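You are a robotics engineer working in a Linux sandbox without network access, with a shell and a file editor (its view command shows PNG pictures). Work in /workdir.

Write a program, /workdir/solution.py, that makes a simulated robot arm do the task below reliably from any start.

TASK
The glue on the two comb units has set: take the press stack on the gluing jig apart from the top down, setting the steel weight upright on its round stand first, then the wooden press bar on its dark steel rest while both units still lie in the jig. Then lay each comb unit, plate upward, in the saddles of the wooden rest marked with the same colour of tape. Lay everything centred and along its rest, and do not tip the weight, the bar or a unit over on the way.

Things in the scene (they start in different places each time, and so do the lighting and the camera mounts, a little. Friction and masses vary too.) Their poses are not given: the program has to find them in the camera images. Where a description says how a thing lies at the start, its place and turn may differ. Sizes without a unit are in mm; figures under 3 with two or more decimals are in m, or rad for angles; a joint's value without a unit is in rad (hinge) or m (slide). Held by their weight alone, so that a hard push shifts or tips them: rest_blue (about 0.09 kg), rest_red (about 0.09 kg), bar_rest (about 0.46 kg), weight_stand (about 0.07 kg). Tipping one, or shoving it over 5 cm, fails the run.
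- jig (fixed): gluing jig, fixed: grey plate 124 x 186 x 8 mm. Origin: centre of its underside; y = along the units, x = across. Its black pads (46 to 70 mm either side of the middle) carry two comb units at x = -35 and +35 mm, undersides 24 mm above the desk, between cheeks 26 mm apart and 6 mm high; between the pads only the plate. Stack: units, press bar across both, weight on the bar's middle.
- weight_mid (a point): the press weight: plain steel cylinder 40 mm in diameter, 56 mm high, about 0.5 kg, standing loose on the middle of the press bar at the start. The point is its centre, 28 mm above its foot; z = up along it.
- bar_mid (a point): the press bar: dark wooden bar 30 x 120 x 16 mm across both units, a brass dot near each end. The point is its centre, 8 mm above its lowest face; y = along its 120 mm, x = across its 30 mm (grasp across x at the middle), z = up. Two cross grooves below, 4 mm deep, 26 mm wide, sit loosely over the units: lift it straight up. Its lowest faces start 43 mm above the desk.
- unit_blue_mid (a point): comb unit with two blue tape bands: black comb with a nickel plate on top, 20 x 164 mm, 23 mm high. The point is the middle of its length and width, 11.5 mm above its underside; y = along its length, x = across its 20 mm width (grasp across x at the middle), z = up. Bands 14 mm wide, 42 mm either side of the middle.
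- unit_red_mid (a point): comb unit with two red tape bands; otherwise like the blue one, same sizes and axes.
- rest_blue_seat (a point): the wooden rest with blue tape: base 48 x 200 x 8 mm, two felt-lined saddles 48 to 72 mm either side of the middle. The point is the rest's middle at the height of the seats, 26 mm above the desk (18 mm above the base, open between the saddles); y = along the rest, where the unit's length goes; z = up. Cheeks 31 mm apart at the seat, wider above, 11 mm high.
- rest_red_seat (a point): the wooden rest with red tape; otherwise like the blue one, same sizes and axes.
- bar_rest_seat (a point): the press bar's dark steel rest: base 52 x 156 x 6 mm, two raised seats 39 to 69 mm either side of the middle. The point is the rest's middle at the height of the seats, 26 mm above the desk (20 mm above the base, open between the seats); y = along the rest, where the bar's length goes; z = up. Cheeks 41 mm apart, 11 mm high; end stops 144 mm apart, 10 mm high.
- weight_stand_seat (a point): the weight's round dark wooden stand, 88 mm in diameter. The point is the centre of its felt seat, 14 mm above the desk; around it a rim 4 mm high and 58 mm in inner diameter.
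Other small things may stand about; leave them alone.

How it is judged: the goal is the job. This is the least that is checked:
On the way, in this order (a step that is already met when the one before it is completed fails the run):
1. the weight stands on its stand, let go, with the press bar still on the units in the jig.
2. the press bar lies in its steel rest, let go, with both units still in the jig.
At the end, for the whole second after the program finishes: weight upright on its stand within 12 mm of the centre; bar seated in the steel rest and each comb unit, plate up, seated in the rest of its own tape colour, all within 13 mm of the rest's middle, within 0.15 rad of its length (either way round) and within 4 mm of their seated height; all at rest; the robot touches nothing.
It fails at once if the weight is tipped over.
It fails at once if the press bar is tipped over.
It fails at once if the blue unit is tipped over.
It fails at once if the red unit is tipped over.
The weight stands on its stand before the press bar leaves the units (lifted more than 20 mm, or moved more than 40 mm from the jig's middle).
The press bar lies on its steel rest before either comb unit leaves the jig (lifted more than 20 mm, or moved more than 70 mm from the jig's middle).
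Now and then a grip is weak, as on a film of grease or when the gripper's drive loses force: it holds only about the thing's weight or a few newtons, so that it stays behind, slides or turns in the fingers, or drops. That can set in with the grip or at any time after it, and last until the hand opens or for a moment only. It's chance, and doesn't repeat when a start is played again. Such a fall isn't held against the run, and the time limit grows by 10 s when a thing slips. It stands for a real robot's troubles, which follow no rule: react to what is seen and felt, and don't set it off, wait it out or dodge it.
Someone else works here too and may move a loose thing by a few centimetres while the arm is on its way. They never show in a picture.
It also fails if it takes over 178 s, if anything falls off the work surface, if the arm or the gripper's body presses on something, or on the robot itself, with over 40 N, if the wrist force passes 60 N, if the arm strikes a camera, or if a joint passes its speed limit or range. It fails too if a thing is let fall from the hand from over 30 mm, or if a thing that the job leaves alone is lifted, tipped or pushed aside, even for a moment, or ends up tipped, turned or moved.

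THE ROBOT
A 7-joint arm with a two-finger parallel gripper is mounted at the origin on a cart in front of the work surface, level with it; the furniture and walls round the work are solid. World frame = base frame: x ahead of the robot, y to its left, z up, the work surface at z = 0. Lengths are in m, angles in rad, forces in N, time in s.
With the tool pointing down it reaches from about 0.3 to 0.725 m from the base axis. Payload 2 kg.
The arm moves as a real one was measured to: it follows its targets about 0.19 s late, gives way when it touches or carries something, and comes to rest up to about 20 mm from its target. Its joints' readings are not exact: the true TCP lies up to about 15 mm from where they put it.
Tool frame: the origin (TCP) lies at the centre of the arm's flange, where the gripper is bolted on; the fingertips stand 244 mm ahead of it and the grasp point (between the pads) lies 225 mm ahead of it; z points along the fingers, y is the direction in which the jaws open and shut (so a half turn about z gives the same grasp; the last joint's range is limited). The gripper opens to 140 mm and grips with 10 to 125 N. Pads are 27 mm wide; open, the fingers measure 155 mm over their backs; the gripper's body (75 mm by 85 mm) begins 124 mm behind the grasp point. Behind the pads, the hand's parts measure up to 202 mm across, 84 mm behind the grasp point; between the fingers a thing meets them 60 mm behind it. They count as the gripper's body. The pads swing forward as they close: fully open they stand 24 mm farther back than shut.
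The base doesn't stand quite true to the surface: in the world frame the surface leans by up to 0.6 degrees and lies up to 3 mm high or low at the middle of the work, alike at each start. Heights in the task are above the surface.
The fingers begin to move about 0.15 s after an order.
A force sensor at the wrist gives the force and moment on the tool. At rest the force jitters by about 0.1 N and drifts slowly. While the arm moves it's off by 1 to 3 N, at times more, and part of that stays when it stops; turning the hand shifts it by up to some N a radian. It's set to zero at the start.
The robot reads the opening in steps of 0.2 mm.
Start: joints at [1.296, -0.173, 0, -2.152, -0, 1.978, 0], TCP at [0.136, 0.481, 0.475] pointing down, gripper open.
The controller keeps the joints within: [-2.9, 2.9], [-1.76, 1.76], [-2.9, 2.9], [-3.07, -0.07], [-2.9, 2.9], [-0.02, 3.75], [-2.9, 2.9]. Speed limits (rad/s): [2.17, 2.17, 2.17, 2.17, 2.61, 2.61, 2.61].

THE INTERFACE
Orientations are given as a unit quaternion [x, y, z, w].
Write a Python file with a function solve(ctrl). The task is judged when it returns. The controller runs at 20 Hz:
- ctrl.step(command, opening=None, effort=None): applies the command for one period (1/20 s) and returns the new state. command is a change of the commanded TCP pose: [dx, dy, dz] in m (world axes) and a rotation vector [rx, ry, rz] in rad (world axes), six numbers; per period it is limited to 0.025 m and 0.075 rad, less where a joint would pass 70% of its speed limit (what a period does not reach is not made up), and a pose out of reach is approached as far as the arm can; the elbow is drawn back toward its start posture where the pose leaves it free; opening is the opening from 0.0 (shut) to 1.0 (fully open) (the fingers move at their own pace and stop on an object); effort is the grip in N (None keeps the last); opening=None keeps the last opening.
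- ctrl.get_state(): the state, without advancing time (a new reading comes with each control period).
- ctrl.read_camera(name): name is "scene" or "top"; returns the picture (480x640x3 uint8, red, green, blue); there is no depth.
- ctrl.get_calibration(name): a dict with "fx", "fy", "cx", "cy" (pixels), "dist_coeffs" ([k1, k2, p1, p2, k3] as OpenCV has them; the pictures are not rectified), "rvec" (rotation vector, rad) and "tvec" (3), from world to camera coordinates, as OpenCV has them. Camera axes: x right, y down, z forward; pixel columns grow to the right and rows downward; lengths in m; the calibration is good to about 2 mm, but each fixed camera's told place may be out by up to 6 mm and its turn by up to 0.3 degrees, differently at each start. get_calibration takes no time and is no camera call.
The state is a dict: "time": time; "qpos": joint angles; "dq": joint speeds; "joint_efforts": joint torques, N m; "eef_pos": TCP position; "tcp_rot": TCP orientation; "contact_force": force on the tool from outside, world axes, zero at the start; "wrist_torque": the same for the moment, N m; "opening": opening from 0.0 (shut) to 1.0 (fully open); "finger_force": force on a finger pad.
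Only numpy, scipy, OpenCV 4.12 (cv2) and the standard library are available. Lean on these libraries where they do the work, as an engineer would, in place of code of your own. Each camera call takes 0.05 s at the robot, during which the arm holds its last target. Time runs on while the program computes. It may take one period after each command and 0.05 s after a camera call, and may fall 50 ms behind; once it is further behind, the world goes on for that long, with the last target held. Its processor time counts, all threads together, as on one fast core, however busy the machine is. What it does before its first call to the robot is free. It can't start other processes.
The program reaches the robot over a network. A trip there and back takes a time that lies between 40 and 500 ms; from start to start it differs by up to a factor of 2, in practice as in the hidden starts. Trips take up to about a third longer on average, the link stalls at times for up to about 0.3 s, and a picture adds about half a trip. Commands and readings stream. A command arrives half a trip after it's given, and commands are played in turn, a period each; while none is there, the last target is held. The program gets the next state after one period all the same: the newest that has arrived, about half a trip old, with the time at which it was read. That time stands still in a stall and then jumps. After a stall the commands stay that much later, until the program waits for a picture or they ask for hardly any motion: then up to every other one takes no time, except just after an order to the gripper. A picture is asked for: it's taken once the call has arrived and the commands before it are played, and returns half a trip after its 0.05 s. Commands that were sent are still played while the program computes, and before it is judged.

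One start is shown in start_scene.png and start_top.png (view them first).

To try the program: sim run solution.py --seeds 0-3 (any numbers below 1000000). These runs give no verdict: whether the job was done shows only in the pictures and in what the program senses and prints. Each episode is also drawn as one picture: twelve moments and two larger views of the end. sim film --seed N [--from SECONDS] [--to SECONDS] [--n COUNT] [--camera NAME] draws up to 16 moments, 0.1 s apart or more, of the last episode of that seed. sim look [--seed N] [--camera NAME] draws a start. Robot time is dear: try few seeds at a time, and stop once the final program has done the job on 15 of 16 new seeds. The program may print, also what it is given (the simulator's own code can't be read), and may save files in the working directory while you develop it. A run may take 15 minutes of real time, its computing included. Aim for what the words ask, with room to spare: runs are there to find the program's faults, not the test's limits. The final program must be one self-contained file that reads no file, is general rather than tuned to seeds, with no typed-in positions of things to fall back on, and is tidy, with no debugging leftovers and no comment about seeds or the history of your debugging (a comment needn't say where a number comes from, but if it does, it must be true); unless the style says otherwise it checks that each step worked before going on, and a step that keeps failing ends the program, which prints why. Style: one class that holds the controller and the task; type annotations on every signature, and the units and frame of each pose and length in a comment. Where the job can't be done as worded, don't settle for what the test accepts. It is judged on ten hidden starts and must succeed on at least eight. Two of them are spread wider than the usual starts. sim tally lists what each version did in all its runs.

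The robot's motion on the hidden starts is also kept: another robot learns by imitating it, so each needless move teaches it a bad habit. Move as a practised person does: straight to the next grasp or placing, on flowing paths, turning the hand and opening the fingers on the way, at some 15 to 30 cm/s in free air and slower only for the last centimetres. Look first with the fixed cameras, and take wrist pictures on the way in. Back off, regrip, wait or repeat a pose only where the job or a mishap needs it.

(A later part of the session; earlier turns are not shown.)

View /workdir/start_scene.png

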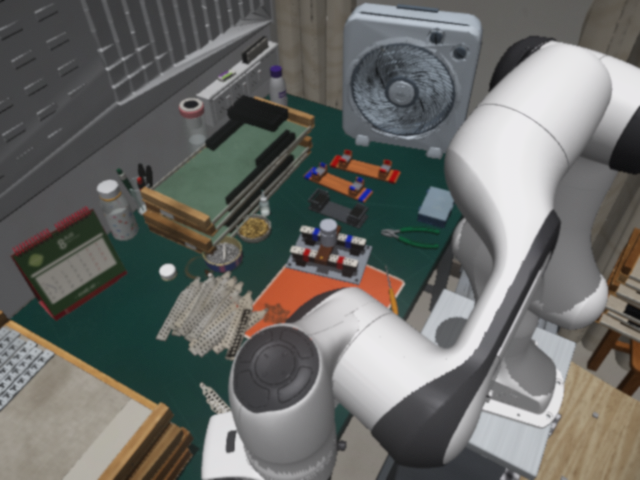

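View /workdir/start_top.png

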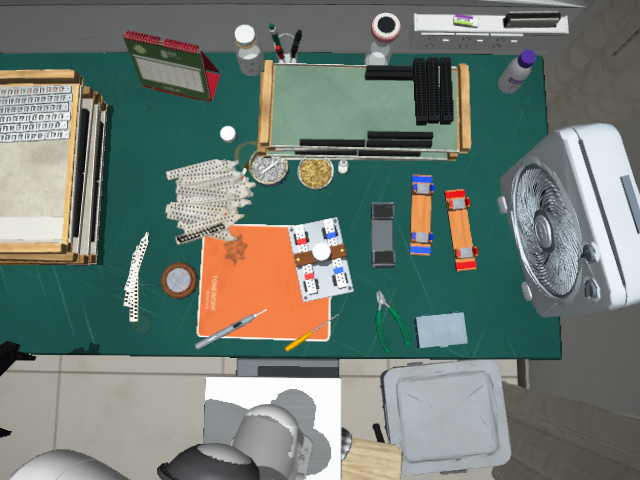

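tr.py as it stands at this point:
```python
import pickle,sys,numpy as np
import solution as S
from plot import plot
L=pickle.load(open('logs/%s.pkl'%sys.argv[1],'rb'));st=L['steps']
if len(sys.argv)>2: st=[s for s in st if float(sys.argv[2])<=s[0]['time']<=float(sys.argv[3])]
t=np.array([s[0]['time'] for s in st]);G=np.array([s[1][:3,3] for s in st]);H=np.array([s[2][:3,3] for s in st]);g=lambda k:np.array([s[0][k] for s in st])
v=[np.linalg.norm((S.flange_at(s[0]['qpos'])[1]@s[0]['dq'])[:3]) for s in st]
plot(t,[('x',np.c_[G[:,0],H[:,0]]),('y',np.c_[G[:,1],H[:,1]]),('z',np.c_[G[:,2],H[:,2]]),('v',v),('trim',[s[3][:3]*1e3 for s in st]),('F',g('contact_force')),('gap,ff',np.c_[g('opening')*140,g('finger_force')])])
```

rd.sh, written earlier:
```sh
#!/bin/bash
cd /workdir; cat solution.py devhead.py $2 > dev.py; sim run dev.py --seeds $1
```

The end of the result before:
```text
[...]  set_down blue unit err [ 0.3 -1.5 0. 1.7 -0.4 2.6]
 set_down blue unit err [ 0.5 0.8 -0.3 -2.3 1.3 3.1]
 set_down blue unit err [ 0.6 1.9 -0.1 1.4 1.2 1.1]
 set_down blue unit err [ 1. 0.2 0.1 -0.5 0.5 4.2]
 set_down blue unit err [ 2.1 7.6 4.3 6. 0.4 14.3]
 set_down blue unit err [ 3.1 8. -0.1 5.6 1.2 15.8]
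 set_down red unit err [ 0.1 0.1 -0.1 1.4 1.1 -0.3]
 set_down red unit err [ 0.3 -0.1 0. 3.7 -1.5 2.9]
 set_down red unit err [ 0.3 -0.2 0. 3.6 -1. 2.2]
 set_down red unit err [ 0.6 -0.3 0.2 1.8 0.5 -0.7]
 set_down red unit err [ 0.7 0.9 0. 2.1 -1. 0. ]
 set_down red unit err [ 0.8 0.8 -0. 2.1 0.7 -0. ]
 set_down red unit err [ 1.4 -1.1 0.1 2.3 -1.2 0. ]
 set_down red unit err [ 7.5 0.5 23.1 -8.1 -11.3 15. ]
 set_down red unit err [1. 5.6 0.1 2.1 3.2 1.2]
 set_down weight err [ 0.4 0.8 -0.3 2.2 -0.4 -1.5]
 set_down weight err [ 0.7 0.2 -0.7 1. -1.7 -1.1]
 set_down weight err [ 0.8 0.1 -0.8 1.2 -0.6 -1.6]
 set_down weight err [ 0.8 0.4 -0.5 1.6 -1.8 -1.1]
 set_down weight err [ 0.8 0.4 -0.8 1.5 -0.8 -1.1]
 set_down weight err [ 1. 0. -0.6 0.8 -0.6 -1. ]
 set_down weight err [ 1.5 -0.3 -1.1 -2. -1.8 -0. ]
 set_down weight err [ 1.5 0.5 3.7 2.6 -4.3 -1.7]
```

```bash
cd /workdir; wc -l solution.py; for f in 02147 17213 23443; do echo $f; awk '$1>25 && $1<40' logs/$f.txt | grep -v learn; done; python3 tr.py 17213 26 33; cp p.png p2.png; python3 tr.py 23443 30 39
```

View /workdir/p2.png

View /workdir/p.png

```text
1067 solution.py
02147
 25.7 look scene #11 err [-1.8  0.3  1.9 -6.6  3.6  2.6]
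 25.7    locate scene blue unit fit 0.85 d [ -0.4   0.9 -14.7]
 27.2 reach_down True err [-0.3 -0.5  8.5  2.3  1.3 -4.4]
 27.8 look top #12 err [ 0.5  0.  -0.1  1.8  1.1 -0.8]
 27.8 jaws 18.0 ff 38.9 F [0.2 0.2 0.6]
 27.8    locate top bar fit 0.95 d [ 0.3 -0.2 -3. ]
 27.8    locate top bar rest fit 0.95 d [ 0.  -0.   1.7]
 27.8    locate top blue rest fit 0.91 d [ 0.   0.1 -0.6]
 30.9 look scene #13 err [-4.8  1.8 -1.5 -0.2 -0.6 -2. ]
 30.9    hold fit 0.79 [-1.8  9.5  4.4 -0.1  7.6  1.2]
 30.9    locate scene blue rest fit 0.83 d [ 0.3 -0.8  8.6]
 32.7 set_down blue unit err [ 3.1  8.  -0.1  5.6  1.2 15.8]
 33.3 look top #14 err [ 3.   8.3  0.3  6.   1.  14.7]
 33.3 jaws 49.9 ff 0.0 F [-1.4  9.5  2.4]
 36.6 look scene #15 err [ -5.5 -17.    1.5 -14.9   1.4 -12.3]
 36.6    locate scene red unit fit 0.77 d [-0.4  0.3  5.3]
 38.1 reach_down True err [-0.8 -2.1  9.3  0.8  1.1 -4.8]
 38.7 look top #16 err [ 0.  -0.4 -0.4  1.3  0.9 -1.7]
 38.7 jaws 18.0 ff 39.2 F [-0.9 -0.1  2.9]
 38.7    locate top blue unit fit 0.91 d [0.2 1.3 7.2]
 38.7    locate top blue rest fit 0.90 d [-0.2  3.2 19.3]
 38.7    locate top red rest fit 0.95 d [0.1 0.1 0.8]
17213
 25.3 reach_down True err [-0.1 -0.6  6.1  2.   1.1 -4. ]
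 25.8 look top #12 err [ 0.4  0.2 -0.   2.   1.4 -1.5]
 25.8 jaws 18.0 ff 38.9 F [ 0.2 -0.5  0.6]
 25.8    locate top bar fit 0.94 d [-0.9  1.4  2. ]
 25.8    locate top bar rest fit 0.91 d [-0.1  0.1 -0.1]
 25.8    locate top blue rest fit 0.92 d [ 0.1  0.  -1.7]
 28.6 look scene #13 err [-5.1  2.3 -0.7 -1.4 -1.1 -3.3]
 28.6    hold fit 0.76 [ 1.3  6.6 -3.6  0.8 -5.1  0.7]
 28.6    locate scene blue rest fit 0.80 d [-0.2  0.3  5.2]
 30.2 set_down blue unit err [ 2.1  7.6  4.3  6.   0.4 14.3]
 30.7 look top #14 err [ 2.   7.8  0.3  6.2  0.6 13. ]
 30.7 jaws 48.8 ff 0.0 F [-0.8  8.3  2. ]
 33.7 look scene #15 err [ -4.5 -19.4   1.3 -17.1  -0.2 -11.4]
 33.7    locate scene red unit fit 0.86 d [ 0.2 -0.1 -1.6]
 35.2 reach_down True err [-0.6 -1.2  4.9  1.2  1.1 -4.1]
 35.6 look top #16 err [-0.2 -0.2 -0.5  1.4  1.5 -1.7]
 35.7 jaws 18.0 ff 38.9 F [ 0.4 -0.4  0.4]
 35.7    locate top blue unit fit 0.90 d [1.  2.3 8.2]
 35.7    locate top blue rest fit 0.89 d [-0.5  4.3 17.5]
 35.7    locate top red rest fit 0.97 d [0.  0.  0.3]
 37.8 look scene #17 err [-3.4  0.2  0.7 -3.2 -3.6 -4.5]
 37.8    hold fit 0.92 [-1.2  7.7  0.8  0.6  0.   3.8]
 37.8    locate scene red rest fit 0.92 d [-0.1  0.5  6.5]
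 39.7 set_down red unit err [ 0.7  0.9  0.   2.1 -1.   0. ]
23443
 25.3 look top #12 err [ 0.2  0.  -0.2  1.9  2.2  1.3]
 25.3 jaws 18.0 ff 39.1 F [0.3 0.6 1.4]
 25.3    locate top bar fit 0.96 d [-1.2  1.3  7.6]
 25.3    locate top bar rest fit 0.93 d [-0.1  0.  -0.1]
 25.3    locate top red rest fit 0.93 d [ 0.1 -0.   0.9]
 26.7 reach_down True err [-2.1  0.2  2.  -0.3  3.2  0.3]
 27.2 look top #13 err [-1.5  0.1  0.3 -0.3  2.   0. ]
 27.2 jaws 46.3 ff 0.0 F [-0.   0.2  0.7]
 28.1 look scene #14 err [ 2.7 -1.1 -1.7 -3.3 -0.8  0.1]
 28.1    locate scene red unit fit 0.94 d [ 2.9 -0.6  8.5]
 29.6 reach_down True err [-0.6  0.5  3.   2.5  1.7 -3.2]
 30.0 look top #15 err [-0.2  0.7 -2.1  3.   2.1 -3. ]
 30.1 jaws 18.0 ff 38.9 F [-0.1  0.2  1.1]
 30.1    locate top red rest fit 0.93 d [-0. -0. -0.]
 33.1 look scene #16 err [-5.4  3.4 -1.2  0.8 -1.3 -2.6]
 33.1    hold fit 0.92 [-1.9  6.3  1.4 -0.1  3.1 -0.2]
 33.1    locate scene red rest fit 0.74 d [-0.4  0.4  1.5]
 34.4 set_down red unit err [  7.5   0.5  23.1  -8.1 -11.3  15. ]
 35.3 look scene #17 err [-6.3 -5.3 -2.3  5.5  2.1 -9.1]
 35.3    hold fit 0.72 [  5.    8.9 -13.3   6.9  10.9  12.1]
 35.3    locate scene red rest fit 0.72 d [-0.8  3.9 27.9]
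 37.2 set_down red unit err [1.  5.6 0.1 2.1 3.2 1.2]
 37.8 look top #18 err [0.8 5.6 0.1 2.2 3.4 2.9]
 37.8 jaws 49.7 ff 0.0 F [-1.1  6.4  1.6]
```

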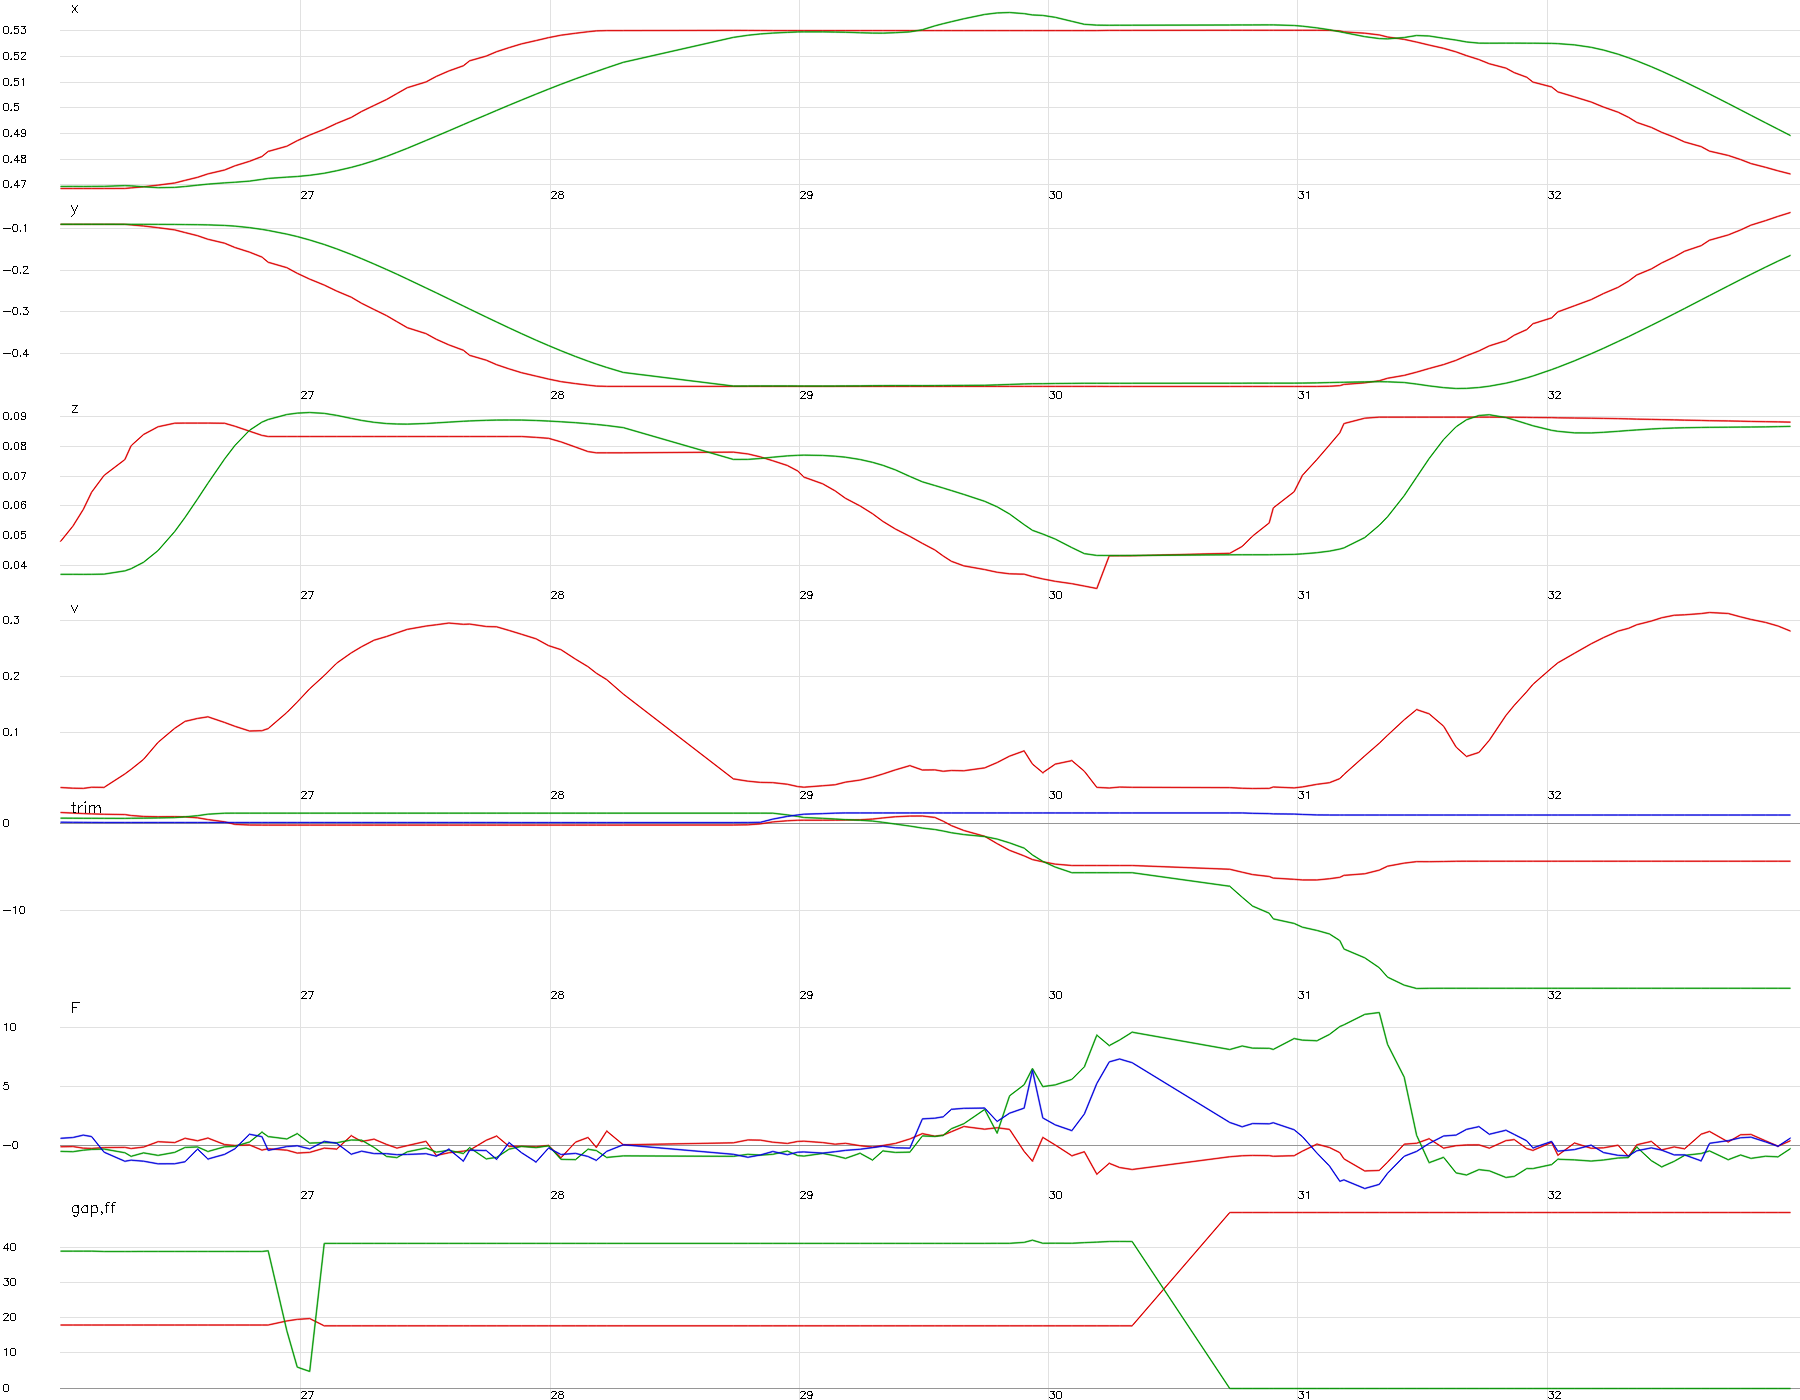

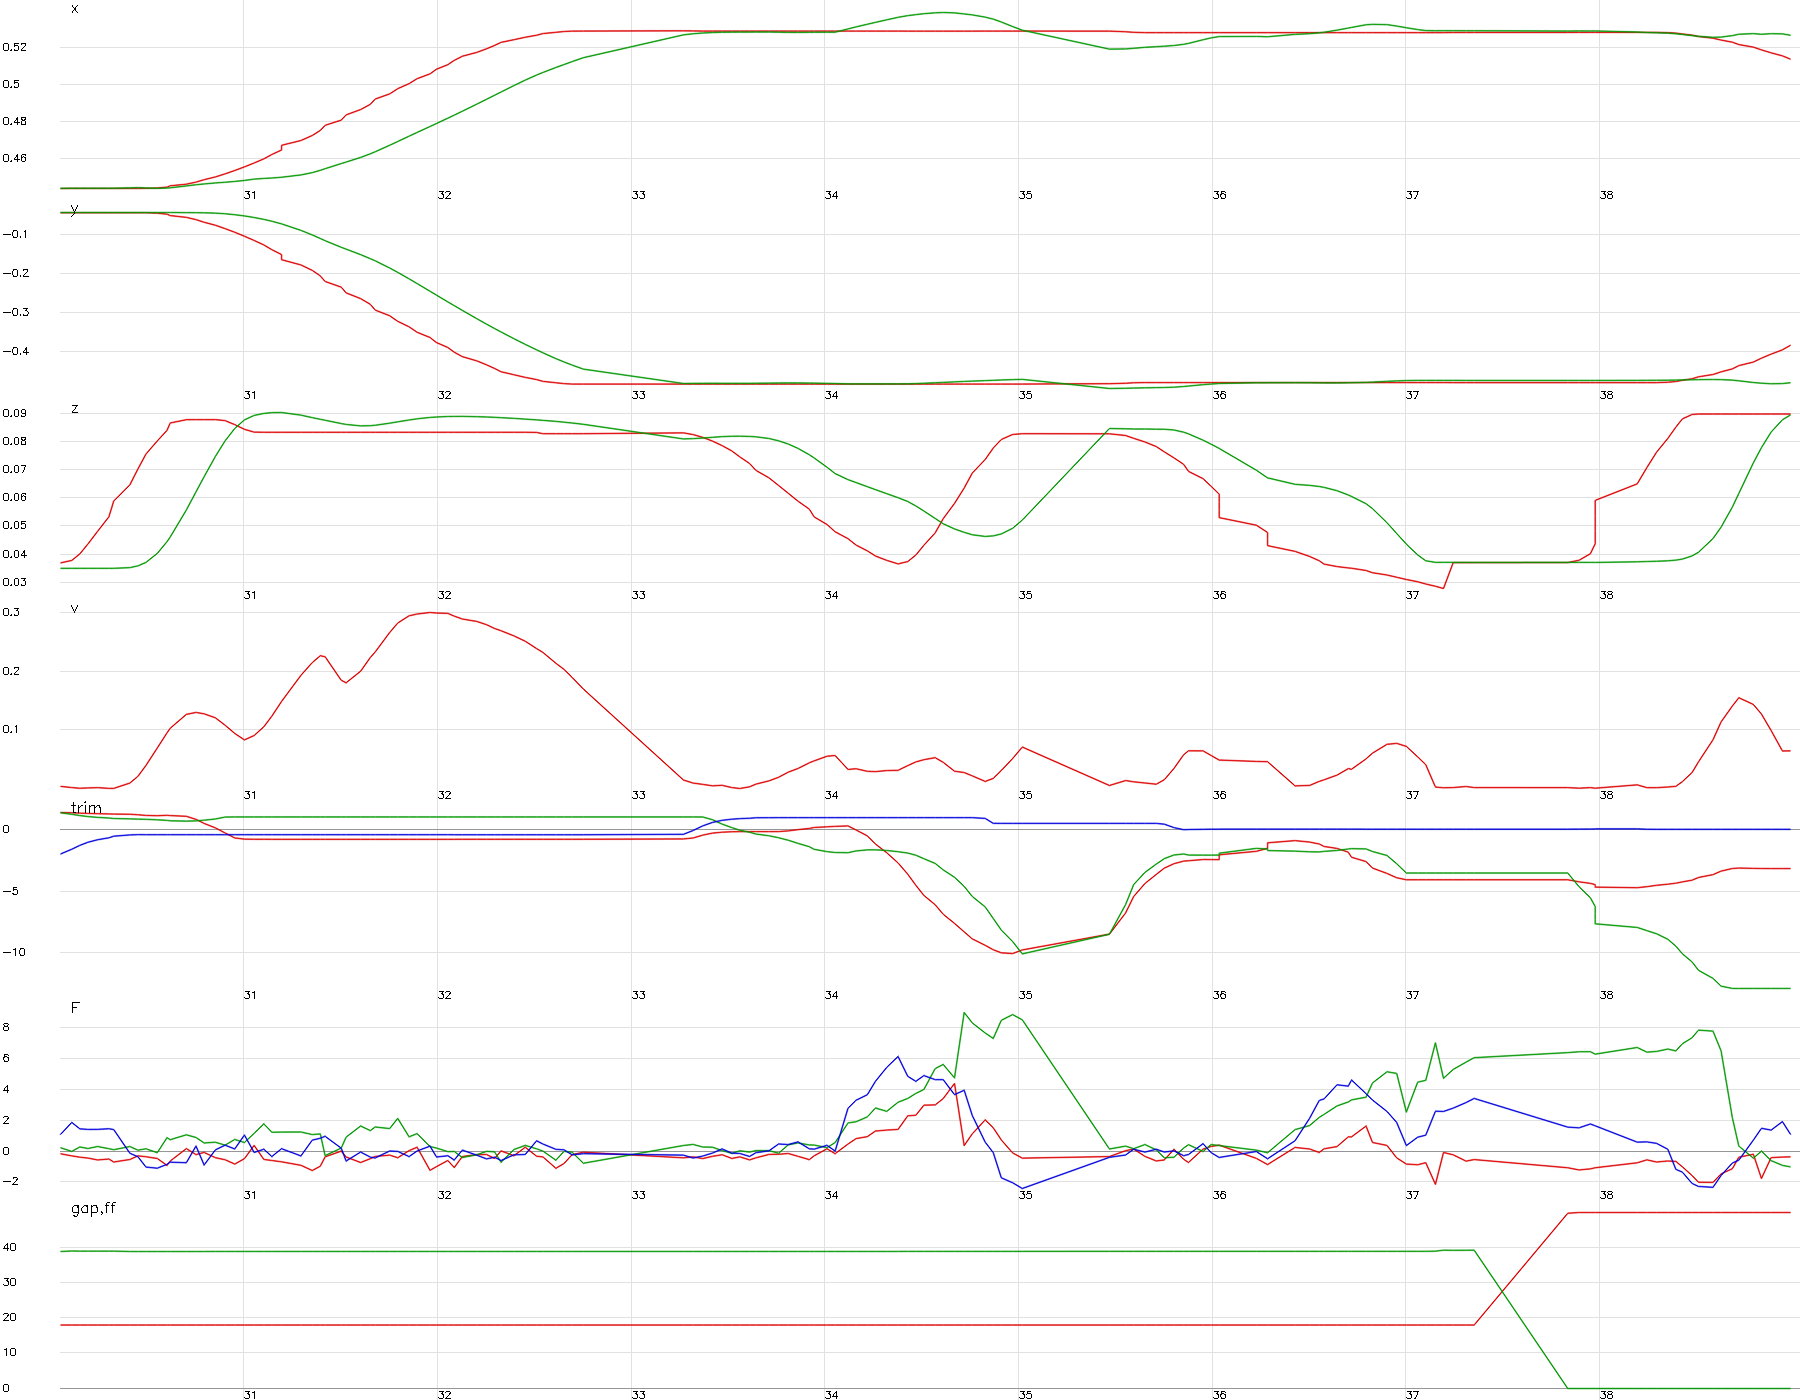

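```bash
cd /workdir && cat -n solution.py | sed -n 1,560p
```

```bash
cd /workdir && cat -n solution.py | sed -n 560,1070p
```

```bash
cd /workdir && cat devhead.py rd.sh tr.py ov.py; sim film --seed 21 --from 29 --to 31.5 --n 6
```

```text
     1	"""Take the press stack off the gluing jig and lay every part on its own rest.
     2	
     3	Things are found by drawing simple models of them over the camera pictures. A Kalman filter ties the two
     4	cameras and the arm's joint offsets together, from things both cameras see and from the wrist and fingers.
     5	
     6	Frames (lengths in m and angles in rad unless a comment says otherwise):
     7	  base   the robot's own frame, in which it reports and is commanded.
     8	  desk   the base frame levelled so that the work surface is z = 0; all planning is done in it.
     9	  thing  origin at the middle of a thing's underside, y along its length, z up.
    10	  hand   origin at the grasp point, x the way the jaws close, z up toward the wrist.
    11	"""
    12	from __future__ import annotations
    13	
    14	from collections import Counter, deque
    15	from typing import Any, Callable
    16	
    17	import cv2
    18	import numpy as np
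    19	from scipy.interpolate import CubicHermiteSpline
    20	from scipy.optimize import approx_fprime, minimize_scalar
    21	from scipy.spatial.transform import Rotation
    22	
    23	cv2.setNumThreads(1)
    24	
    25	Array = np.ndarray
    26	Pose = np.ndarray  # 4x4 rigid transform, m; in the desk frame unless a comment says otherwise
    27	Span = tuple[float, float]
    28	Prism = tuple[Array, str]  # lower and upper ring of corners (2, n, 3), m, in the body's frame; material
    29	Body = tuple[list[Prism], Pose]
    30	Camera = dict[str, Any]  # "K", "dist", "blur" (px) and "pose" (of the camera frame)
    31	# A "picture", the camera's "name", the "joints" (rad) at the time, and masks that are 1 where neither the arm
    32	# nor its load is in the way ("clear") and where the arm alone is not ("clear of hand").
    33	View = dict[str, Any]
    34	Window = tuple[int, int, int, int]  # left, top, width, height; px
    35	
    36	# ------------------------------------------------------------------------------------------- geometry
    37	
    38	
    39	def rigid(position: Array | tuple = (0, 0, 0), turn: Array | tuple = (0, 0, 0)) -> Pose:
    40	    """The pose with the given origin (m) and rotation vector (rad)."""
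    41	    pose = np.eye(4)
    42	    pose[:3, :3] = cv2.Rodrigues(np.array(turn, float))[0]
    43	    pose[:3, 3] = position
    44	    return pose
    45	
    46	
    47	def apply(pose: Pose, points: Array | tuple) -> Array:
    48	    """Points (m) of a pose's own frame, expressed in the frame that the pose is given in."""
    49	    return np.asarray(points) @ pose[:3, :3].T + pose[:3, 3]
    50	
    51	
    52	def between(start: Pose, end: Pose) -> Array:
    53	    """Shift (m) and rotation vector (rad) from one pose to another, along the axes they are given in."""
    54	    return np.r_[end[:3, 3] - start[:3, 3], Rotation.from_matrix(end[:3, :3] @ start[:3, :3].T).as_rotvec()]
    55	
    56	
    57	def moved_by(pose: Pose, change: Array) -> Pose:
    58	    """A pose after a change as `between` gives it."""
    59	    result = rigid(turn=change[3:]) @ pose
    60	    result[:3, 3] = pose[:3, 3] + change[:3]
    61	    return result
    62	
    63	
    64	def apart(one: Pose, other: Pose) -> float:
    65	    """How far (m) two poses of a thing differ, a turn counting as the shift it makes at 60 mm."""
    66	    change = between(one, other)
    67	    return float(np.linalg.norm(change[:3]) + 0.06 * np.linalg.norm(change[3:]))
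    68	
    69	
    70	def yaw_of(pose: Pose) -> float:
    71	    """Heading (rad) of a pose's x axis about the vertical."""
    72	    return float(np.arctan2(pose[1, 0], pose[0, 0]))
    73	
    74	
    75	def ease(times: Array, start: float, duration: float) -> Array:
    76	    """A smooth rise from 0 to 1 over the given stretch of time (s)."""
    77	    share = np.clip((times - start) / max(duration, 1e-3), 0, 1)
    78	    return share * share * (3 - 2 * share)
    79	
    80	
    81	# --------------------------------------------------------------------------------------------- shapes
    82	
    83	COLOURS = {  # RGB of a lit upper face
    84	    "wood": (200, 130, 68), "walnut": (110, 65, 40), "felt": (162, 165, 174), "brass": (225, 185, 75),
    85	    "red": (215, 30, 28), "blue": (40, 72, 215), "nickel": (235, 232, 224), "steel": (215, 217, 218),
    86	    "plate": (168, 174, 177), "dark steel": (92, 96, 101), "black": (44, 44, 44), "pad": (44, 44, 44),
    87	    "white": (230, 230, 228),
    88	}
    89	MATERIALS = list(COLOURS)
    90	FAINT = {"top": ("brass",), "scene": ("brass", "pad")}  # too small or too dim in each camera to search by
    91	
    92	
    93	def box(x: Span, y: Span, z: Span, material: str) -> Prism:
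    94	    """A box between the given bounds (mm, the body's frame)."""
    95	    outline = [(x[0], y[0]), (x[1], y[0]), (x[1], y[1]), (x[0], y[1])]
    96	    return np.array([[(*corner, height) for corner in outline] for height in z]) / 1000, material
    97	
    98	
    99	def disc(radius: float, z: Span, material: str, y: float = 0.0) -> Prism:
   100	    """An upright cylinder that stands on the y axis (mm, the body's frame)."""
   101	    angles = np.linspace(0, 2 * np.pi, 24, endpoint=False)
   102	    outline = np.c_[radius * np.cos(angles), y + radius * np.sin(angles)]
   103	    return np.array([[(*corner, height) for corner in outline] for height in z]) / 1000, material
   104	
   105	
   106	def wedge(lower_x: Span, upper_x: Span, half_width: float, z: Span) -> Prism:
   107	    """A black gripper part whose bounds in x change from its lower to its upper end (mm, hand frame)."""
   108	    lower, upper = (box(x, (-half_width, half_width), z, "black")[0] for x in (lower_x, upper_x))
   109	    return np.array([lower[0], upper[1]]), "black"
   110	
   111	
   112	def mirrored(prisms: list[Prism], axes: str) -> list[Prism]:
   113	    """The prisms followed by their mirror images along each of the named axes."""
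   114	    for axis in axes:
   115	        flip = np.where(np.arange(3) == "xy".index(axis), -1, 1)
   116	        prisms = prisms + [(corners * flip, material) for corners, material in prisms]
   117	    return prisms
   118	
   119	
   120	def unit_shape(tape: str) -> list[Prism]:
   121	    """A comb unit with bands of the given colour (mm, thing frame)."""
   122	    pieces = [((0, 35), "black", "nickel"), ((35, 49), tape, tape), ((49, 82), "black", "nickel")]
   123	    return mirrored([box((-10, 10), y, z, material) for y, comb, plate in pieces
   124	                     for z, material in (((0, 21), comb), ((21, 23), plate))], "y")
   125	
   126	
   127	def rest_shape(tape: str) -> list[Prism]:
   128	    """A wooden rest with tape of the given colour (mm, thing frame)."""
   129	    cheek = [box((15.5, 23.5), (48, 72), (26, 34), "wood"), box((17, 25), (52.5, 67.5), (31, 37), tape)]
   130	    end = [box((-24, 24), (80.5, 95.5), (8, 8.3), tape), box((-23, 23), (48, 72), (8, 25), "wood"),
   131	           box((-15, 15), (48, 72), (25, 26), "felt")]
   132	    return [box((-24, 24), (-100, 100), (0, 8), "wood")] + mirrored(end + mirrored(cheek, "x"), "y")
   133	
   134	
   135	def finger_shape(gap: float) -> list[Prism]:
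   136	    """Pad, knuckle and links (mm, hand frame) of one finger and then the other, `gap` (m) apart."""
   137	    x = 500 * gap
   138	    tip = -19 + 100 * (1 - np.cos(np.arcsin(x / 100 - 0.049)))  # the pads swing on 100 mm links
   139	    return mirrored([box((x, x + 7.5), (-13.5, 13.5), (tip, tip + 65), "black"),
   140	                     wedge((x, x + 1), (x, x + 31), 12, (tip + 52, tip + 77)),
   141	                     wedge((x + 7, x + 25), (6, 54 + 0.3 * x), 15, (tip + 67, 150))], "x")
   142	
   143	
   144	SHAPES = {  # mm, thing frame
   145	    "jig": [box((-62, 62), (-93, 93), (0, 8), "plate")] + mirrored(
   146	        [box((18, 52), (46, 70), (8, 24), "black"), box((18, 22), (46, 70), (24, 30), "black"),
   147	         box((48, 52), (46, 70), (24, 30), "black")], "xy"),
   148	    "blue unit": unit_shape("blue"),
   149	    "red unit": unit_shape("red"),
   150	    "bar": [box((-15, 15), (-60, 60), (4, 16), "walnut"), box((-15, 15), (-22, 22), (0, 4), "walnut")] + mirrored(
   151	        [box((-15, 15), (48, 60), (0, 4), "walnut"), disc(3.5, (16, 16.5), "brass", 52)], "y"),
   152	    "weight": [disc(20, (0, 56), "steel")],
   153	    "stand": [disc(43.5, (0, 15), "walnut"), disc(28.5, (13.5, 15.5), "felt")],
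   154	    "bar rest": [box((-26, 26), (-78, 78), (0, 6), "dark steel")] + mirrored(
   155	        [box((-26, 26), (39, 69), (6, 25), "dark steel"), box((-19.5, 19.5), (40, 68.5), (25, 26), "pad"),
   156	         box((-25, 25), (72, 76), (25, 36), "dark steel")]
   157	        + mirrored([box((20.5, 26.5), (44, 68), (26, 37), "dark steel")], "x"), "y"),
   158	    "blue rest": rest_shape("blue"),
   159	    "red rest": rest_shape("red"),
   160	}
   161	# Lowest and highest corner of each prism of a thing, and the thing's half width, half length and height; m.
   162	BOUNDS = {name: np.array([(corners.min((0, 1)), corners.max((0, 1))) for corners, _ in shape])
   163	          for name, shape in SHAPES.items()}
   164	SIZES = {name: bounds.max((0, 1)) for name, bounds in BOUNDS.items()}
   165	ROUND = ("weight", "stand")
   166	
   167	# How the stack is built, m, in the jig's thing frame; half a turn of the jig swaps the colours.
   168	STACK = {"jig": rigid(), "blue unit": rigid((-0.035, 0, 0.024)), "red unit": rigid((0.035, 0, 0.024)),
   169	         "bar": rigid((0, 0, 0.043), (0, 0, np.pi / 2)), "weight": rigid((0, 0, 0.059))}
   170	STACK_SHAPE = [(apply(pose, corners), material) for name, pose in STACK.items() for corners, material in SHAPES[name]]
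   171	
   172	REST_OF = {"weight": "stand", "bar": "bar rest", "blue unit": "blue rest", "red unit": "red rest"}
   173	SEAT = {"stand": 0.014, "bar rest": 0.026, "blue rest": 0.026, "red rest": 0.026}  # m above the desk
   174	GRIP_HEIGHT = {"weight": 0.040, "bar": 0.010, "blue unit": 0.013, "red unit": 0.013}  # m above the underside
   175	LOAD = {"weight": 4.9, "bar": 0.4, "blue unit": 0.8, "red unit": 0.8}  # N, roughly
   176	
   177	# ---------------------------------------------------------------------------------------------- robot
   178	
   179	PERIOD = 0.05  # s
   180	STROKE = 0.14  # m between the open jaws
   181	PAD_GIVE = 0.008  # m, the most by which a gripped thing reads narrower than it is
   182	FINGERTIP = 0.019  # m beyond the grasp point
   183	# Modified Denavit-Hartenberg table: length (m), offset (m) and twist (rad) of each link.
   184	LINKS = [(0, 0.333, 0), (0, 0, -np.pi / 2), (0, 0.316, np.pi / 2), (0.0825, 0, np.pi / 2),
   185	         (-0.0825, 0.384, -np.pi / 2), (0, 0, np.pi / 2), (0.088, 0, np.pi / 2)]
   186	FLANGE = rigid((0, 0, 0.107))  # in the frame of link 7
   187	HAND = rigid((0, 0, 0.225), (np.pi, 0, 0)) @ rigid(turn=(0, 0, np.pi / 2))  # in the flange's frame
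   188	CAP = rigid((0.0861, 0.0727, 0.0020), (-np.pi / 2, 0, 0)) @ rigid(turn=(0, 0.15, 0))  # in the frame of link 6
   189	CAP_SHAPE = [disc(36.8, (-1.5, -0.5), "white"), disc(35.2, (-0.4, 0), "dark steel")]  # the disc on top of the wrist
   190	# Balls that, joined in this order, enclose the arm: link index, centre (m, that link's frame), radius (m).
   191	ARM_BALLS = [(0, (0, 0, -0.3), 0.11), (1, (0, 0, 0), 0.13), (2, (0, 0, -0.08), 0.08), (3, (0, 0, 0), 0.12),
   192	             (4, (0, 0, -0.26), 0.07), (4, (0, 0.07, -0.12), 0.045), (4, (0, 0.07, 0), 0.06),
   193	             (4, (0, 0, 0), 0.06), (6, (0, 0, -0.04), 0.06), (6, (0.04, 0.04, 0.08), 0.06), (6, (0, 0, 0.18), 0.05)]
   194	
   195	# The servo, as fitted to logged motion: springs at the joints (N m/rad) and at the flange (N/m, N m/rad),
   196	# and the torque (N m) that each joint needs to move backward and forward.
   197	JOINT_SPRINGS = np.diag([40.0, 30, 50, 25, 35, 25, 10])
   198	FLANGE_SPRINGS = np.diag([400.0, 400, 400, 15, 15, 15])
   199	FRICTION = np.array([[-1.25, -2.0, -0.6, -0.4, -0.92, -0.9, -0.51], [0.35, 0.25, 1.0, 1.45, 0.54, 0.48, 0.51]])
   200	ARM_LAG = 0.22  # s from a command's arrival until the arm has followed it
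   201	
   202	# The errors that the filter estimates, with their expected values and standard deviations: joint offsets
   203	# (rad); shift (m) and turn (rad) of each camera in its own frame; height (m) and lean (rad) of the base.
   204	# The expected values of the arm and base were fitted to pictures and touchdowns from several runs.
   205	JOINTS, CAMERAS, LEVEL = slice(0, 7), {"top": slice(7, 13), "scene": slice(13, 19)}, slice(19, 22)
   206	EXPECTED_ERRORS = np.r_[1.4, 12.4, 7.0, -2.3, 6.3, -7.2, -6.8, np.zeros(12), -2.0, -2.6, -3.1] / 1000
   207	ERROR_SPREAD = np.r_[np.full(7, 1.5), np.tile([3.5, 3.5, 3.5, 3, 3, 3], 2), 1, 1, 1] / 1000
   208	BLUR = {"top": 0.6, "scene": 1.1}  # px
   209	
   210	
   211	def link_frames(joints: Array) -> Array:
   212	    """Poses of the seven links (m, base frame) at the given joint angles (rad)."""
   213	    frames = [np.eye(4)]
   214	    for (length, offset, twist), angle in zip(LINKS, joints):
   215	        c, s, ct, st = np.cos(angle), np.sin(angle), np.cos(twist), np.sin(twist)
   216	        frames.append(frames[-1] @ np.array([[c, -s, 0, length], [s * ct, c * ct, -st, -st * offset],
   217	                                             [s * st, c * st, ct, ct * offset], [0, 0, 0, 1]]))
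   218	    return np.array(frames[1:])
   219	
   220	
   221	def flange_at(joints: Array) -> tuple[Pose, Array]:
   222	    """The flange's pose (m, base frame) and its Jacobian at the given joint angles (rad)."""
   223	    frames = link_frames(joints)
   224	    flange, axes = frames[6] @ FLANGE, frames[:, :3, 2]
   225	    return flange, np.c_[np.cross(axes, flange[:3, 3] - frames[:, :3, 3]), axes].T
   226	
   227	
   228	def base_pose(errors: Array) -> Pose:
   229	    """The base frame in the desk frame."""
   230	    height, roll, pitch = errors[LEVEL]
   231	    return rigid((0, 0, height), (roll, pitch, 0))
   232	
   233	
   234	def true_frames(errors: Array, joints: Array) -> Array:
   235	    """Where the links really are (m, desk frame) when the joints read as given (rad)."""
   236	    return base_pose(errors) @ link_frames(joints + errors[JOINTS])
   237	
   238	
   239	def true_hand(errors: Array, joints: Array) -> Pose:
   240	    """Where the hand really is (m, desk frame) when the joints read as given (rad)."""
   241	    return true_frames(errors, joints)[6] @ FLANGE @ HAND
   242	
   243	
   244	def true_cap(errors: Array, joints: Array) -> Pose:
   245	    """Where the wrist cap really is (m, desk frame) when the joints read as given (rad)."""
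   246	    return true_frames(errors, joints)[5] @ CAP
   247	
   248	
   249	# --------------------------------------------------------------------------------------------- vision
   250	
   251	OVERSAMPLE = 4
   252	OWN = 2 * len(MATERIALS) + 1  # face labels from here up belong to the body being looked for
< truncated lines 253-325 >
...ef paint(polygons: list[tuple], window: Window) -> Array:
   326	    """An oversampled picture of face labels: one for each material's sides, the next for its top."""
   327	    labels = np.zeros((window[3] * OVERSAMPLE, window[2] * OVERSAMPLE), np.uint8)
   328	    for _, outline, top, label in sorted(polygons, key=lambda polygon: polygon[0]):
   329	        cv2.fillConvexPoly(labels, outline, label, shift=4)
   330	        cv2.fillConvexPoly(labels, top, label + 1, shift=4)
   331	    return labels
   332	
   333	
   334	def shrunk(image: Array, factor: int) -> Array:
   335	    """An image averaged down by a whole factor."""
   336	    return cv2.resize(image, None, fx=1 / factor, fy=1 / factor, interpolation=cv2.INTER_AREA)
   337	
   338	
   339	def coverage(labels: Array, wanted: list[int], blur: float) -> Array:
   340	    """The share of each pixel, under a blur (px), that each wanted label covers: (rows, columns, labels)."""
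   341	    shares = [np.float32(shrunk(cv2.inRange(labels, label, label), OVERSAMPLE)) for label in wanted]
   342	    return np.dstack([cv2.GaussianBlur(share, (0, 0), blur) for share in shares]) / 255
   343	
   344	
   345	def local_mean(values: Array, weights: Array, sigma: float) -> Array:
   346	    """Weighted Gaussian mean (sigma in px) round each pixel."""
   347	    total = cv2.GaussianBlur(weights, (0, 0), sigma) + 1e-6
   348	    if values.ndim == 3:
   349	        weights, total = weights[..., None], total[..., None]
   350	    return cv2.GaussianBlur(values * weights, (0, 0), sigma) / total
   351	
   352	
   353	def shadow_proof(differences: Array, colours: Array) -> Array:
   354	    """RGB differences with most of the part that merely brightens or darkens the colours taken out."""
   355	    along = colours / (np.linalg.norm(colours, axis=-1, keepdims=True) + 1e-6)
   356	    return differences - 0.83 * (differences * along).sum(-1, keepdims=True) * along
   357	
   358	
   359	def align(camera: Camera, view: View, shape: list[Prism], start: Pose, freedoms: Array,
   360	          others: list[Body]) -> tuple[Pose, float]:
   361	    """Refine a pose by drawing the body among the others and comparing that with the picture.
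   362	
   363	    Each row of `freedoms` is a way the body may move: shift (m) and turn (rad) in its own frame, sized to
   364	    move it by about 1 mm. Face colours and shadows are estimated along the way. Returns the pose and the
   365	    share of the contrast round the body that the drawing explains.
   366	    """
   367	    window = window_round(camera, (shape, start), 10)
   368	    sharp, usable = crop(view["picture"], window), crop(view["clear"], window)
   369	    fixed = [polygon for body in others for polygon in polygons_of(camera, body, window, 1)]
   370	
   371	    def pose_at(amounts: Array) -> Pose:
   372	        return start @ rigid(*np.split(amounts @ freedoms, 2))
   373	
   374	    def draw(amounts: Array) -> Array:
   375	        return paint(fixed + polygons_of(camera, (shape, pose_at(amounts)), window, OWN), window)
   376	
   377	    offsets, nudges, light = np.zeros(len(freedoms)), np.eye(len(freedoms)), np.ones_like(usable)
   378	    for rough in (True, False):  # a blurred pass that pulls in from afar, then a sharp one
   379	        seen = cv2.GaussianBlur(sharp, (0, 0), 1.3) if rough else sharp
   380	        blur = np.hypot(camera["blur"], 1.3 * rough)
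   381	        trust = np.ones_like(usable)
   382	        for iteration in range(9 if rough else 6):
   383	            labels = draw(offsets)
   384	            faces = np.flatnonzero(cv2.calcHist([labels], [0], None, [2 * OWN - 1], [1, 2 * OWN])) + 1
   385	            shares = coverage(labels, [0, *faces.tolist()], blur)
   386	            own = shares[..., 1:][..., faces >= OWN].sum(2)
   387	            if np.count_nonzero(own * usable > 0.5) < 30:
   388	                return start, 0.0
   389	            region = (cv2.dilate(own, np.ones((3, 3))) > 0.1) * usable
   390	            inside = region > 0
   391	
   392	            # Explain the picture as lit faces in front of the continued surroundings.
   393	            bare = cv2.erode(shares[..., 0], np.ones((7, 7) if rough else (3, 3))) > (0.5 if rough else 0.8)
   394	            backdrop = local_mean(sharp, bare * usable, 3.0 if rough else 2.0)
   395	            front = seen - shares[..., :1] * backdrop
   396	            lit = shares[inside][:, 1:] * light[inside][:, None]
   397	            weighted = lit.T * trust[inside]
   398	            palette = FACE_COLOURS.copy()
   399	            palette[faces] = np.linalg.solve(weighted @ lit + np.eye(len(faces)),
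   400	                                             weighted @ front[inside] + FACE_COLOURS[faces])
   401	            drawn = shares[..., 1:] @ palette[faces]
   402	            light = np.clip(local_mean((front * drawn).sum(2) + 300, region, 4.0)
   403	                            / (local_mean((drawn * drawn).sum(2) + 300, region, 4.0) + 1e-6), 0.3, 2.0)
   404	            model = (seen - front + drawn * light[..., None])[inside]
   405	            error = shadow_proof(seen[inside] - model, model)
   406	            misfit = (error ** 2).sum(1)
   407	            trust[inside] = 1 / (1 + misfit / (6 * np.median(misfit) + 15))
   408	
   409	            # One Gauss-Newton step on the pose.
   410	            if iteration % 3 == 0:
   411	                sloped = [0, *faces.tolist()]
   412	                slopes = [(coverage(draw(offsets + nudge), sloped, blur)
   413	                           - coverage(draw(offsets - nudge), sloped, blur)) / 2 for nudge in nudges]
   414	            root = np.sqrt(trust[inside])[:, None]
   415	            changes = np.array([slope[inside][:, :1] * backdrop[inside]
   416	                                + slope[inside] @ palette[sloped] * light[inside][:, None] for slope in slopes])
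   417	            jacobian = (shadow_proof(changes, model) * root).reshape(len(slopes), -1)
   418	            step = np.linalg.solve(jacobian @ jacobian.T + nudges, jacobian @ (error * root).ravel())
   419	            offsets = offsets + np.clip(1.3 * step, -4, 4)
   420	            if np.abs(step).max() < (0.3 if rough else 0.08):
   421	                break
   422	    contrast = (shadow_proof((seen - local_mean(seen, region, 4.0))[inside], model) ** 2).sum(1)
   423	    cap = np.percentile(contrast, 90) + 1e-3  # a few stray pixels must not decide
   424	    return pose_at(offsets), float(1 - np.minimum(misfit, cap).sum() / (np.minimum(contrast, cap).sum() + 1e-3))
   425	
   426	
   427	# Freedoms for `align`: shifts (m) and turns (rad) in the body's frame.
   428	STEPS = np.diag([0.001, 0.001, 0.001, 1 / 60, 1 / 60, 1 / 60])
   429	SLIDING, SLIDING_AND_TURNING, SLIPPING = STEPS[[0, 1]], STEPS[[0, 1, 5]], STEPS[[1, 2, 3]]
   430	
   431	
   432	def tones(rgb: Array) -> Array:
   433	    """Colour features in which a shadow counts for little: chromaticity and a faint log brightness."""
   434	    total = rgb.sum(-1, keepdims=True) + 15
   435	    return np.concatenate([(rgb + 5) / total / 0.075, np.log(total) / 0.5], -1).astype(np.float32)
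   436	
   437	
   438	def search(camera: Camera, view: View, shape: list[Prism], poses: list[Pose], reach: int) -> tuple[Pose, float]:
   439	    """The best of the given poses, each of which may be slid over the desk by up to `reach` px, and its score.
   440	
   441	    A place scores by how well each material's colour fills its drawn area and stops at its edges.
   442	    """
   443	    shrink = 2 if reach > 50 else 1
   444	    left, top, width, height = window_round(camera, ([(corners_of((shape, pose)), "") for pose in poses], rigid()), 6)
   445	    window = (left, top, width // 2 * 2, height // 2 * 2)
   446	    area = (left - reach, top - reach, window[2] + 2 * reach, window[3] + 2 * reach)
   447	    seen, usable = tones(shrunk(crop(view["picture"], area), shrink)), shrunk(crop(view["clear"], area), shrink)
   448	    materials = {material for _, material in shape} - set(FAINT[view["name"]])
   449	    sides = sorted(OWN + 2 * MATERIALS.index(material) for material in materials)
   450	    likeness = [usable * np.exp(-0.5 * np.min([((seen - tones(FACE_COLOURS[face])) ** 2).sum(2)
   451	                                               for face in (side, side + 1)], 0)) for side in sides]
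   452	    found = []
   453	    for pose in poses:
   454	        labels = paint(polygons_of(camera, (shape, pose), window, OWN), window)
   455	        shares = coverage(labels - (labels > 0) * ((labels - OWN) & 1), sides, camera["blur"])  # tops join their sides
   456	        scores = []
   457	        for index, like in enumerate(likeness):
   458	            if shares[..., index].sum() > 20:
   459	                share = shrunk(shares[..., index], shrink)
   460	                kernel = share - cv2.GaussianBlur(share, (0, 0), 3.0 / shrink)
   461	                scores.append(cv2.matchTemplate(like, kernel, cv2.TM_CCORR) / (share * kernel).sum())
   462	        _, best, _, spot = cv2.minMaxLoc(np.prod(np.maximum(scores, 0) + 0.03, axis=0))
   463	        centre = corners_of((shape, pose)).mean(0)
   464	        place = back_project(camera, project(camera, centre) + np.array(spot) * shrink - reach, centre[2])[0]
   465	        found.append((rigid(place - centre) @ pose, best ** (1 / len(scores))))
   466	    return max(found, key=lambda entry: entry[1])
   467	
   468	
   469	def turned(pose: Pose, angles: Array) -> list[Pose]:
   470	    """The pose turned about its own z axis by each angle (rad)."""
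   471	    return [pose @ rigid(turn=(0, 0, angle)) for angle in angles]
   472	
   473	
   474	# ----------------------------------------------------------------------------------------------- task
   475	
   476	SPEED, ACCELERATION, TURN_RATE = 0.30, 0.7, 1.2  # peaks: m/s, m/s^2, rad/s
   477	CLEARANCE = 0.022  # m kept above whatever the hand passes over
   478	CLUTTER = 0.022  # m, allowed for the flat things that lie about the desk
   479	GRIP_FORCE = 40.0  # N
   480	GOOD_FIT = 0.35  # share of the contrast that a drawing must explain to be believed
   481	SURE_FIT = 0.6  # the same, for a drawing to overrule what was known
   482	TRIES = 4
   483	
   484	
   485	def travel_time(distance: float, angle: float = 0.0) -> float:
   486	    """Time (s) for an eased move over a distance (m) and an angle (rad)."""
   487	    return max(1.5 * distance / SPEED, np.sqrt(6 * distance / ACCELERATION), 1.5 * angle / TURN_RATE, np.sqrt(angle))
   488	
   489	
   490	class PressStackTask:
   491	    """The controller, what is known about the scene, and the steps of the job."""
   492	
   493	    def __init__(self, ctrl: Any) -> None:
   494	        self.ctrl = ctrl
   495	        self.state: dict[str, Any] = ctrl.get_state()
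   496	        self.told = {name: self._told_camera(name) for name in CAMERAS}
   497	        self.errors, self.covariance = EXPECTED_ERRORS.copy(), np.diag(ERROR_SPREAD ** 2)
   498	        self.things: dict[str, Pose] = {}  # m, desk frame, as the top camera sees them
   499	        self.matched: set[str] = set()  # things already used to tie the cameras together
   500	        self.adrift: set[str] = set()  # things whose height is only a guess
   501	        self.slipped: set[str] = set()  # things that may have fallen, unless they are seen where they were
   502	        self.nudged: set[str] = set()  # rests that may have been pushed a little
   503	        self.hand_seen = False
   504	        self.placed: list[str] = []
   505	        self.checked: set[str] = set()  # placed things that have since been seen on their rests
   506	        self.held: str | None = None
   507	        self.in_hand = rigid()  # the held thing, m, hand frame
   508	
   509	        flange = flange_at(self.state["qpos"])[0]
   510	        self.sent = flange  # the flange as commanded, m, base frame
   511	        self.steered = flange  # the same without the allowance for friction and load
   512	        self.aim = flange @ HAND  # where the joint readings should put the hand, m, base frame
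   513	        self.trim = np.zeros(6)  # feedback correction to the aim: m and rad, base axes
   514	        self.give = np.zeros(6)  # allowance for friction and load at the flange: m and rad, base axes
   515	        self.heading = np.full(7, 0.5)  # each joint's way of moving, from 0 (backward) to 1 (forward)
   516	        self.history = deque([(self.aim, self.trim)] * 30, maxlen=30)
   517	        self.picture_times: list[float] = []  # s that each picture took
   518	        self.forces: deque[float] = deque([0.0], maxlen=6)  # latest upward wrist forces, N
   519	
   520	    # ---- the job
   521	
   522	    def run(self) -> None:
   523	        """Move the four things in order, redoing whichever step is found not to have worked."""
   524	        self._survey()
   525	        rests = (self.things["blue rest"][:2, 3] + self.things["red rest"][:2, 3]) / 2
   526	        units = sorted(("blue unit", "red unit"), key=lambda name: np.linalg.norm(self.things[name][:2, 3] - rests))
   527	        order, failures = ["weight", "bar", *units], Counter()
   528	        while due := [name for name in order if name not in self.placed]:
   529	            name = due[0]
   530	            if name in self.adrift and self._seated(self._hunt(name), name):
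   531	                self.adrift.discard(name)
   532	                self.placed.append(name)
   533	                self.checked.add(name)
   534	                continue
   535	            trouble = self._pick(name) or self._place(name)
   536	            if not trouble and len(due) == 1:
   537	                trouble = self._finish()
   538	            if trouble:
   539	                self._tell(trouble)
   540	                failures[name] += 1
   541	                if failures[name] == TRIES:
   542	                    raise RuntimeError(f"the step with the {name} keeps failing")
   543	
   544	    def _tell(self, news: str) -> None:
   545	        """Print a mishap."""
   546	        print(f"At {self.state['time']:.1f} s {news}.")
   547	
   548	    def _pick(self, name: str) -> str | None:
   549	        """Grasp a thing; returns what went wrong, if anything."""
   550	        width = 2 * SIZES[name][0]
   551	        self._travel(self._grasp_pose(name), gap=width + (0.040 if name == "weight" else 0.030))
   552	        if not self.hand_seen:
   553	            self._calibrate_hand(self._look("top"))
   554	        scene = self._look("scene")
   555	        if not self.hand_seen:
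   556	            self._calibrate_hand(scene)
   557	            self.hand_seen = True
   558	        if not self._update(scene, name) and name not in self.adrift:  # else the top camera has just found it
   559	            self.adrift.add(name)
   560	            return f"the {name} is not where it was"
```

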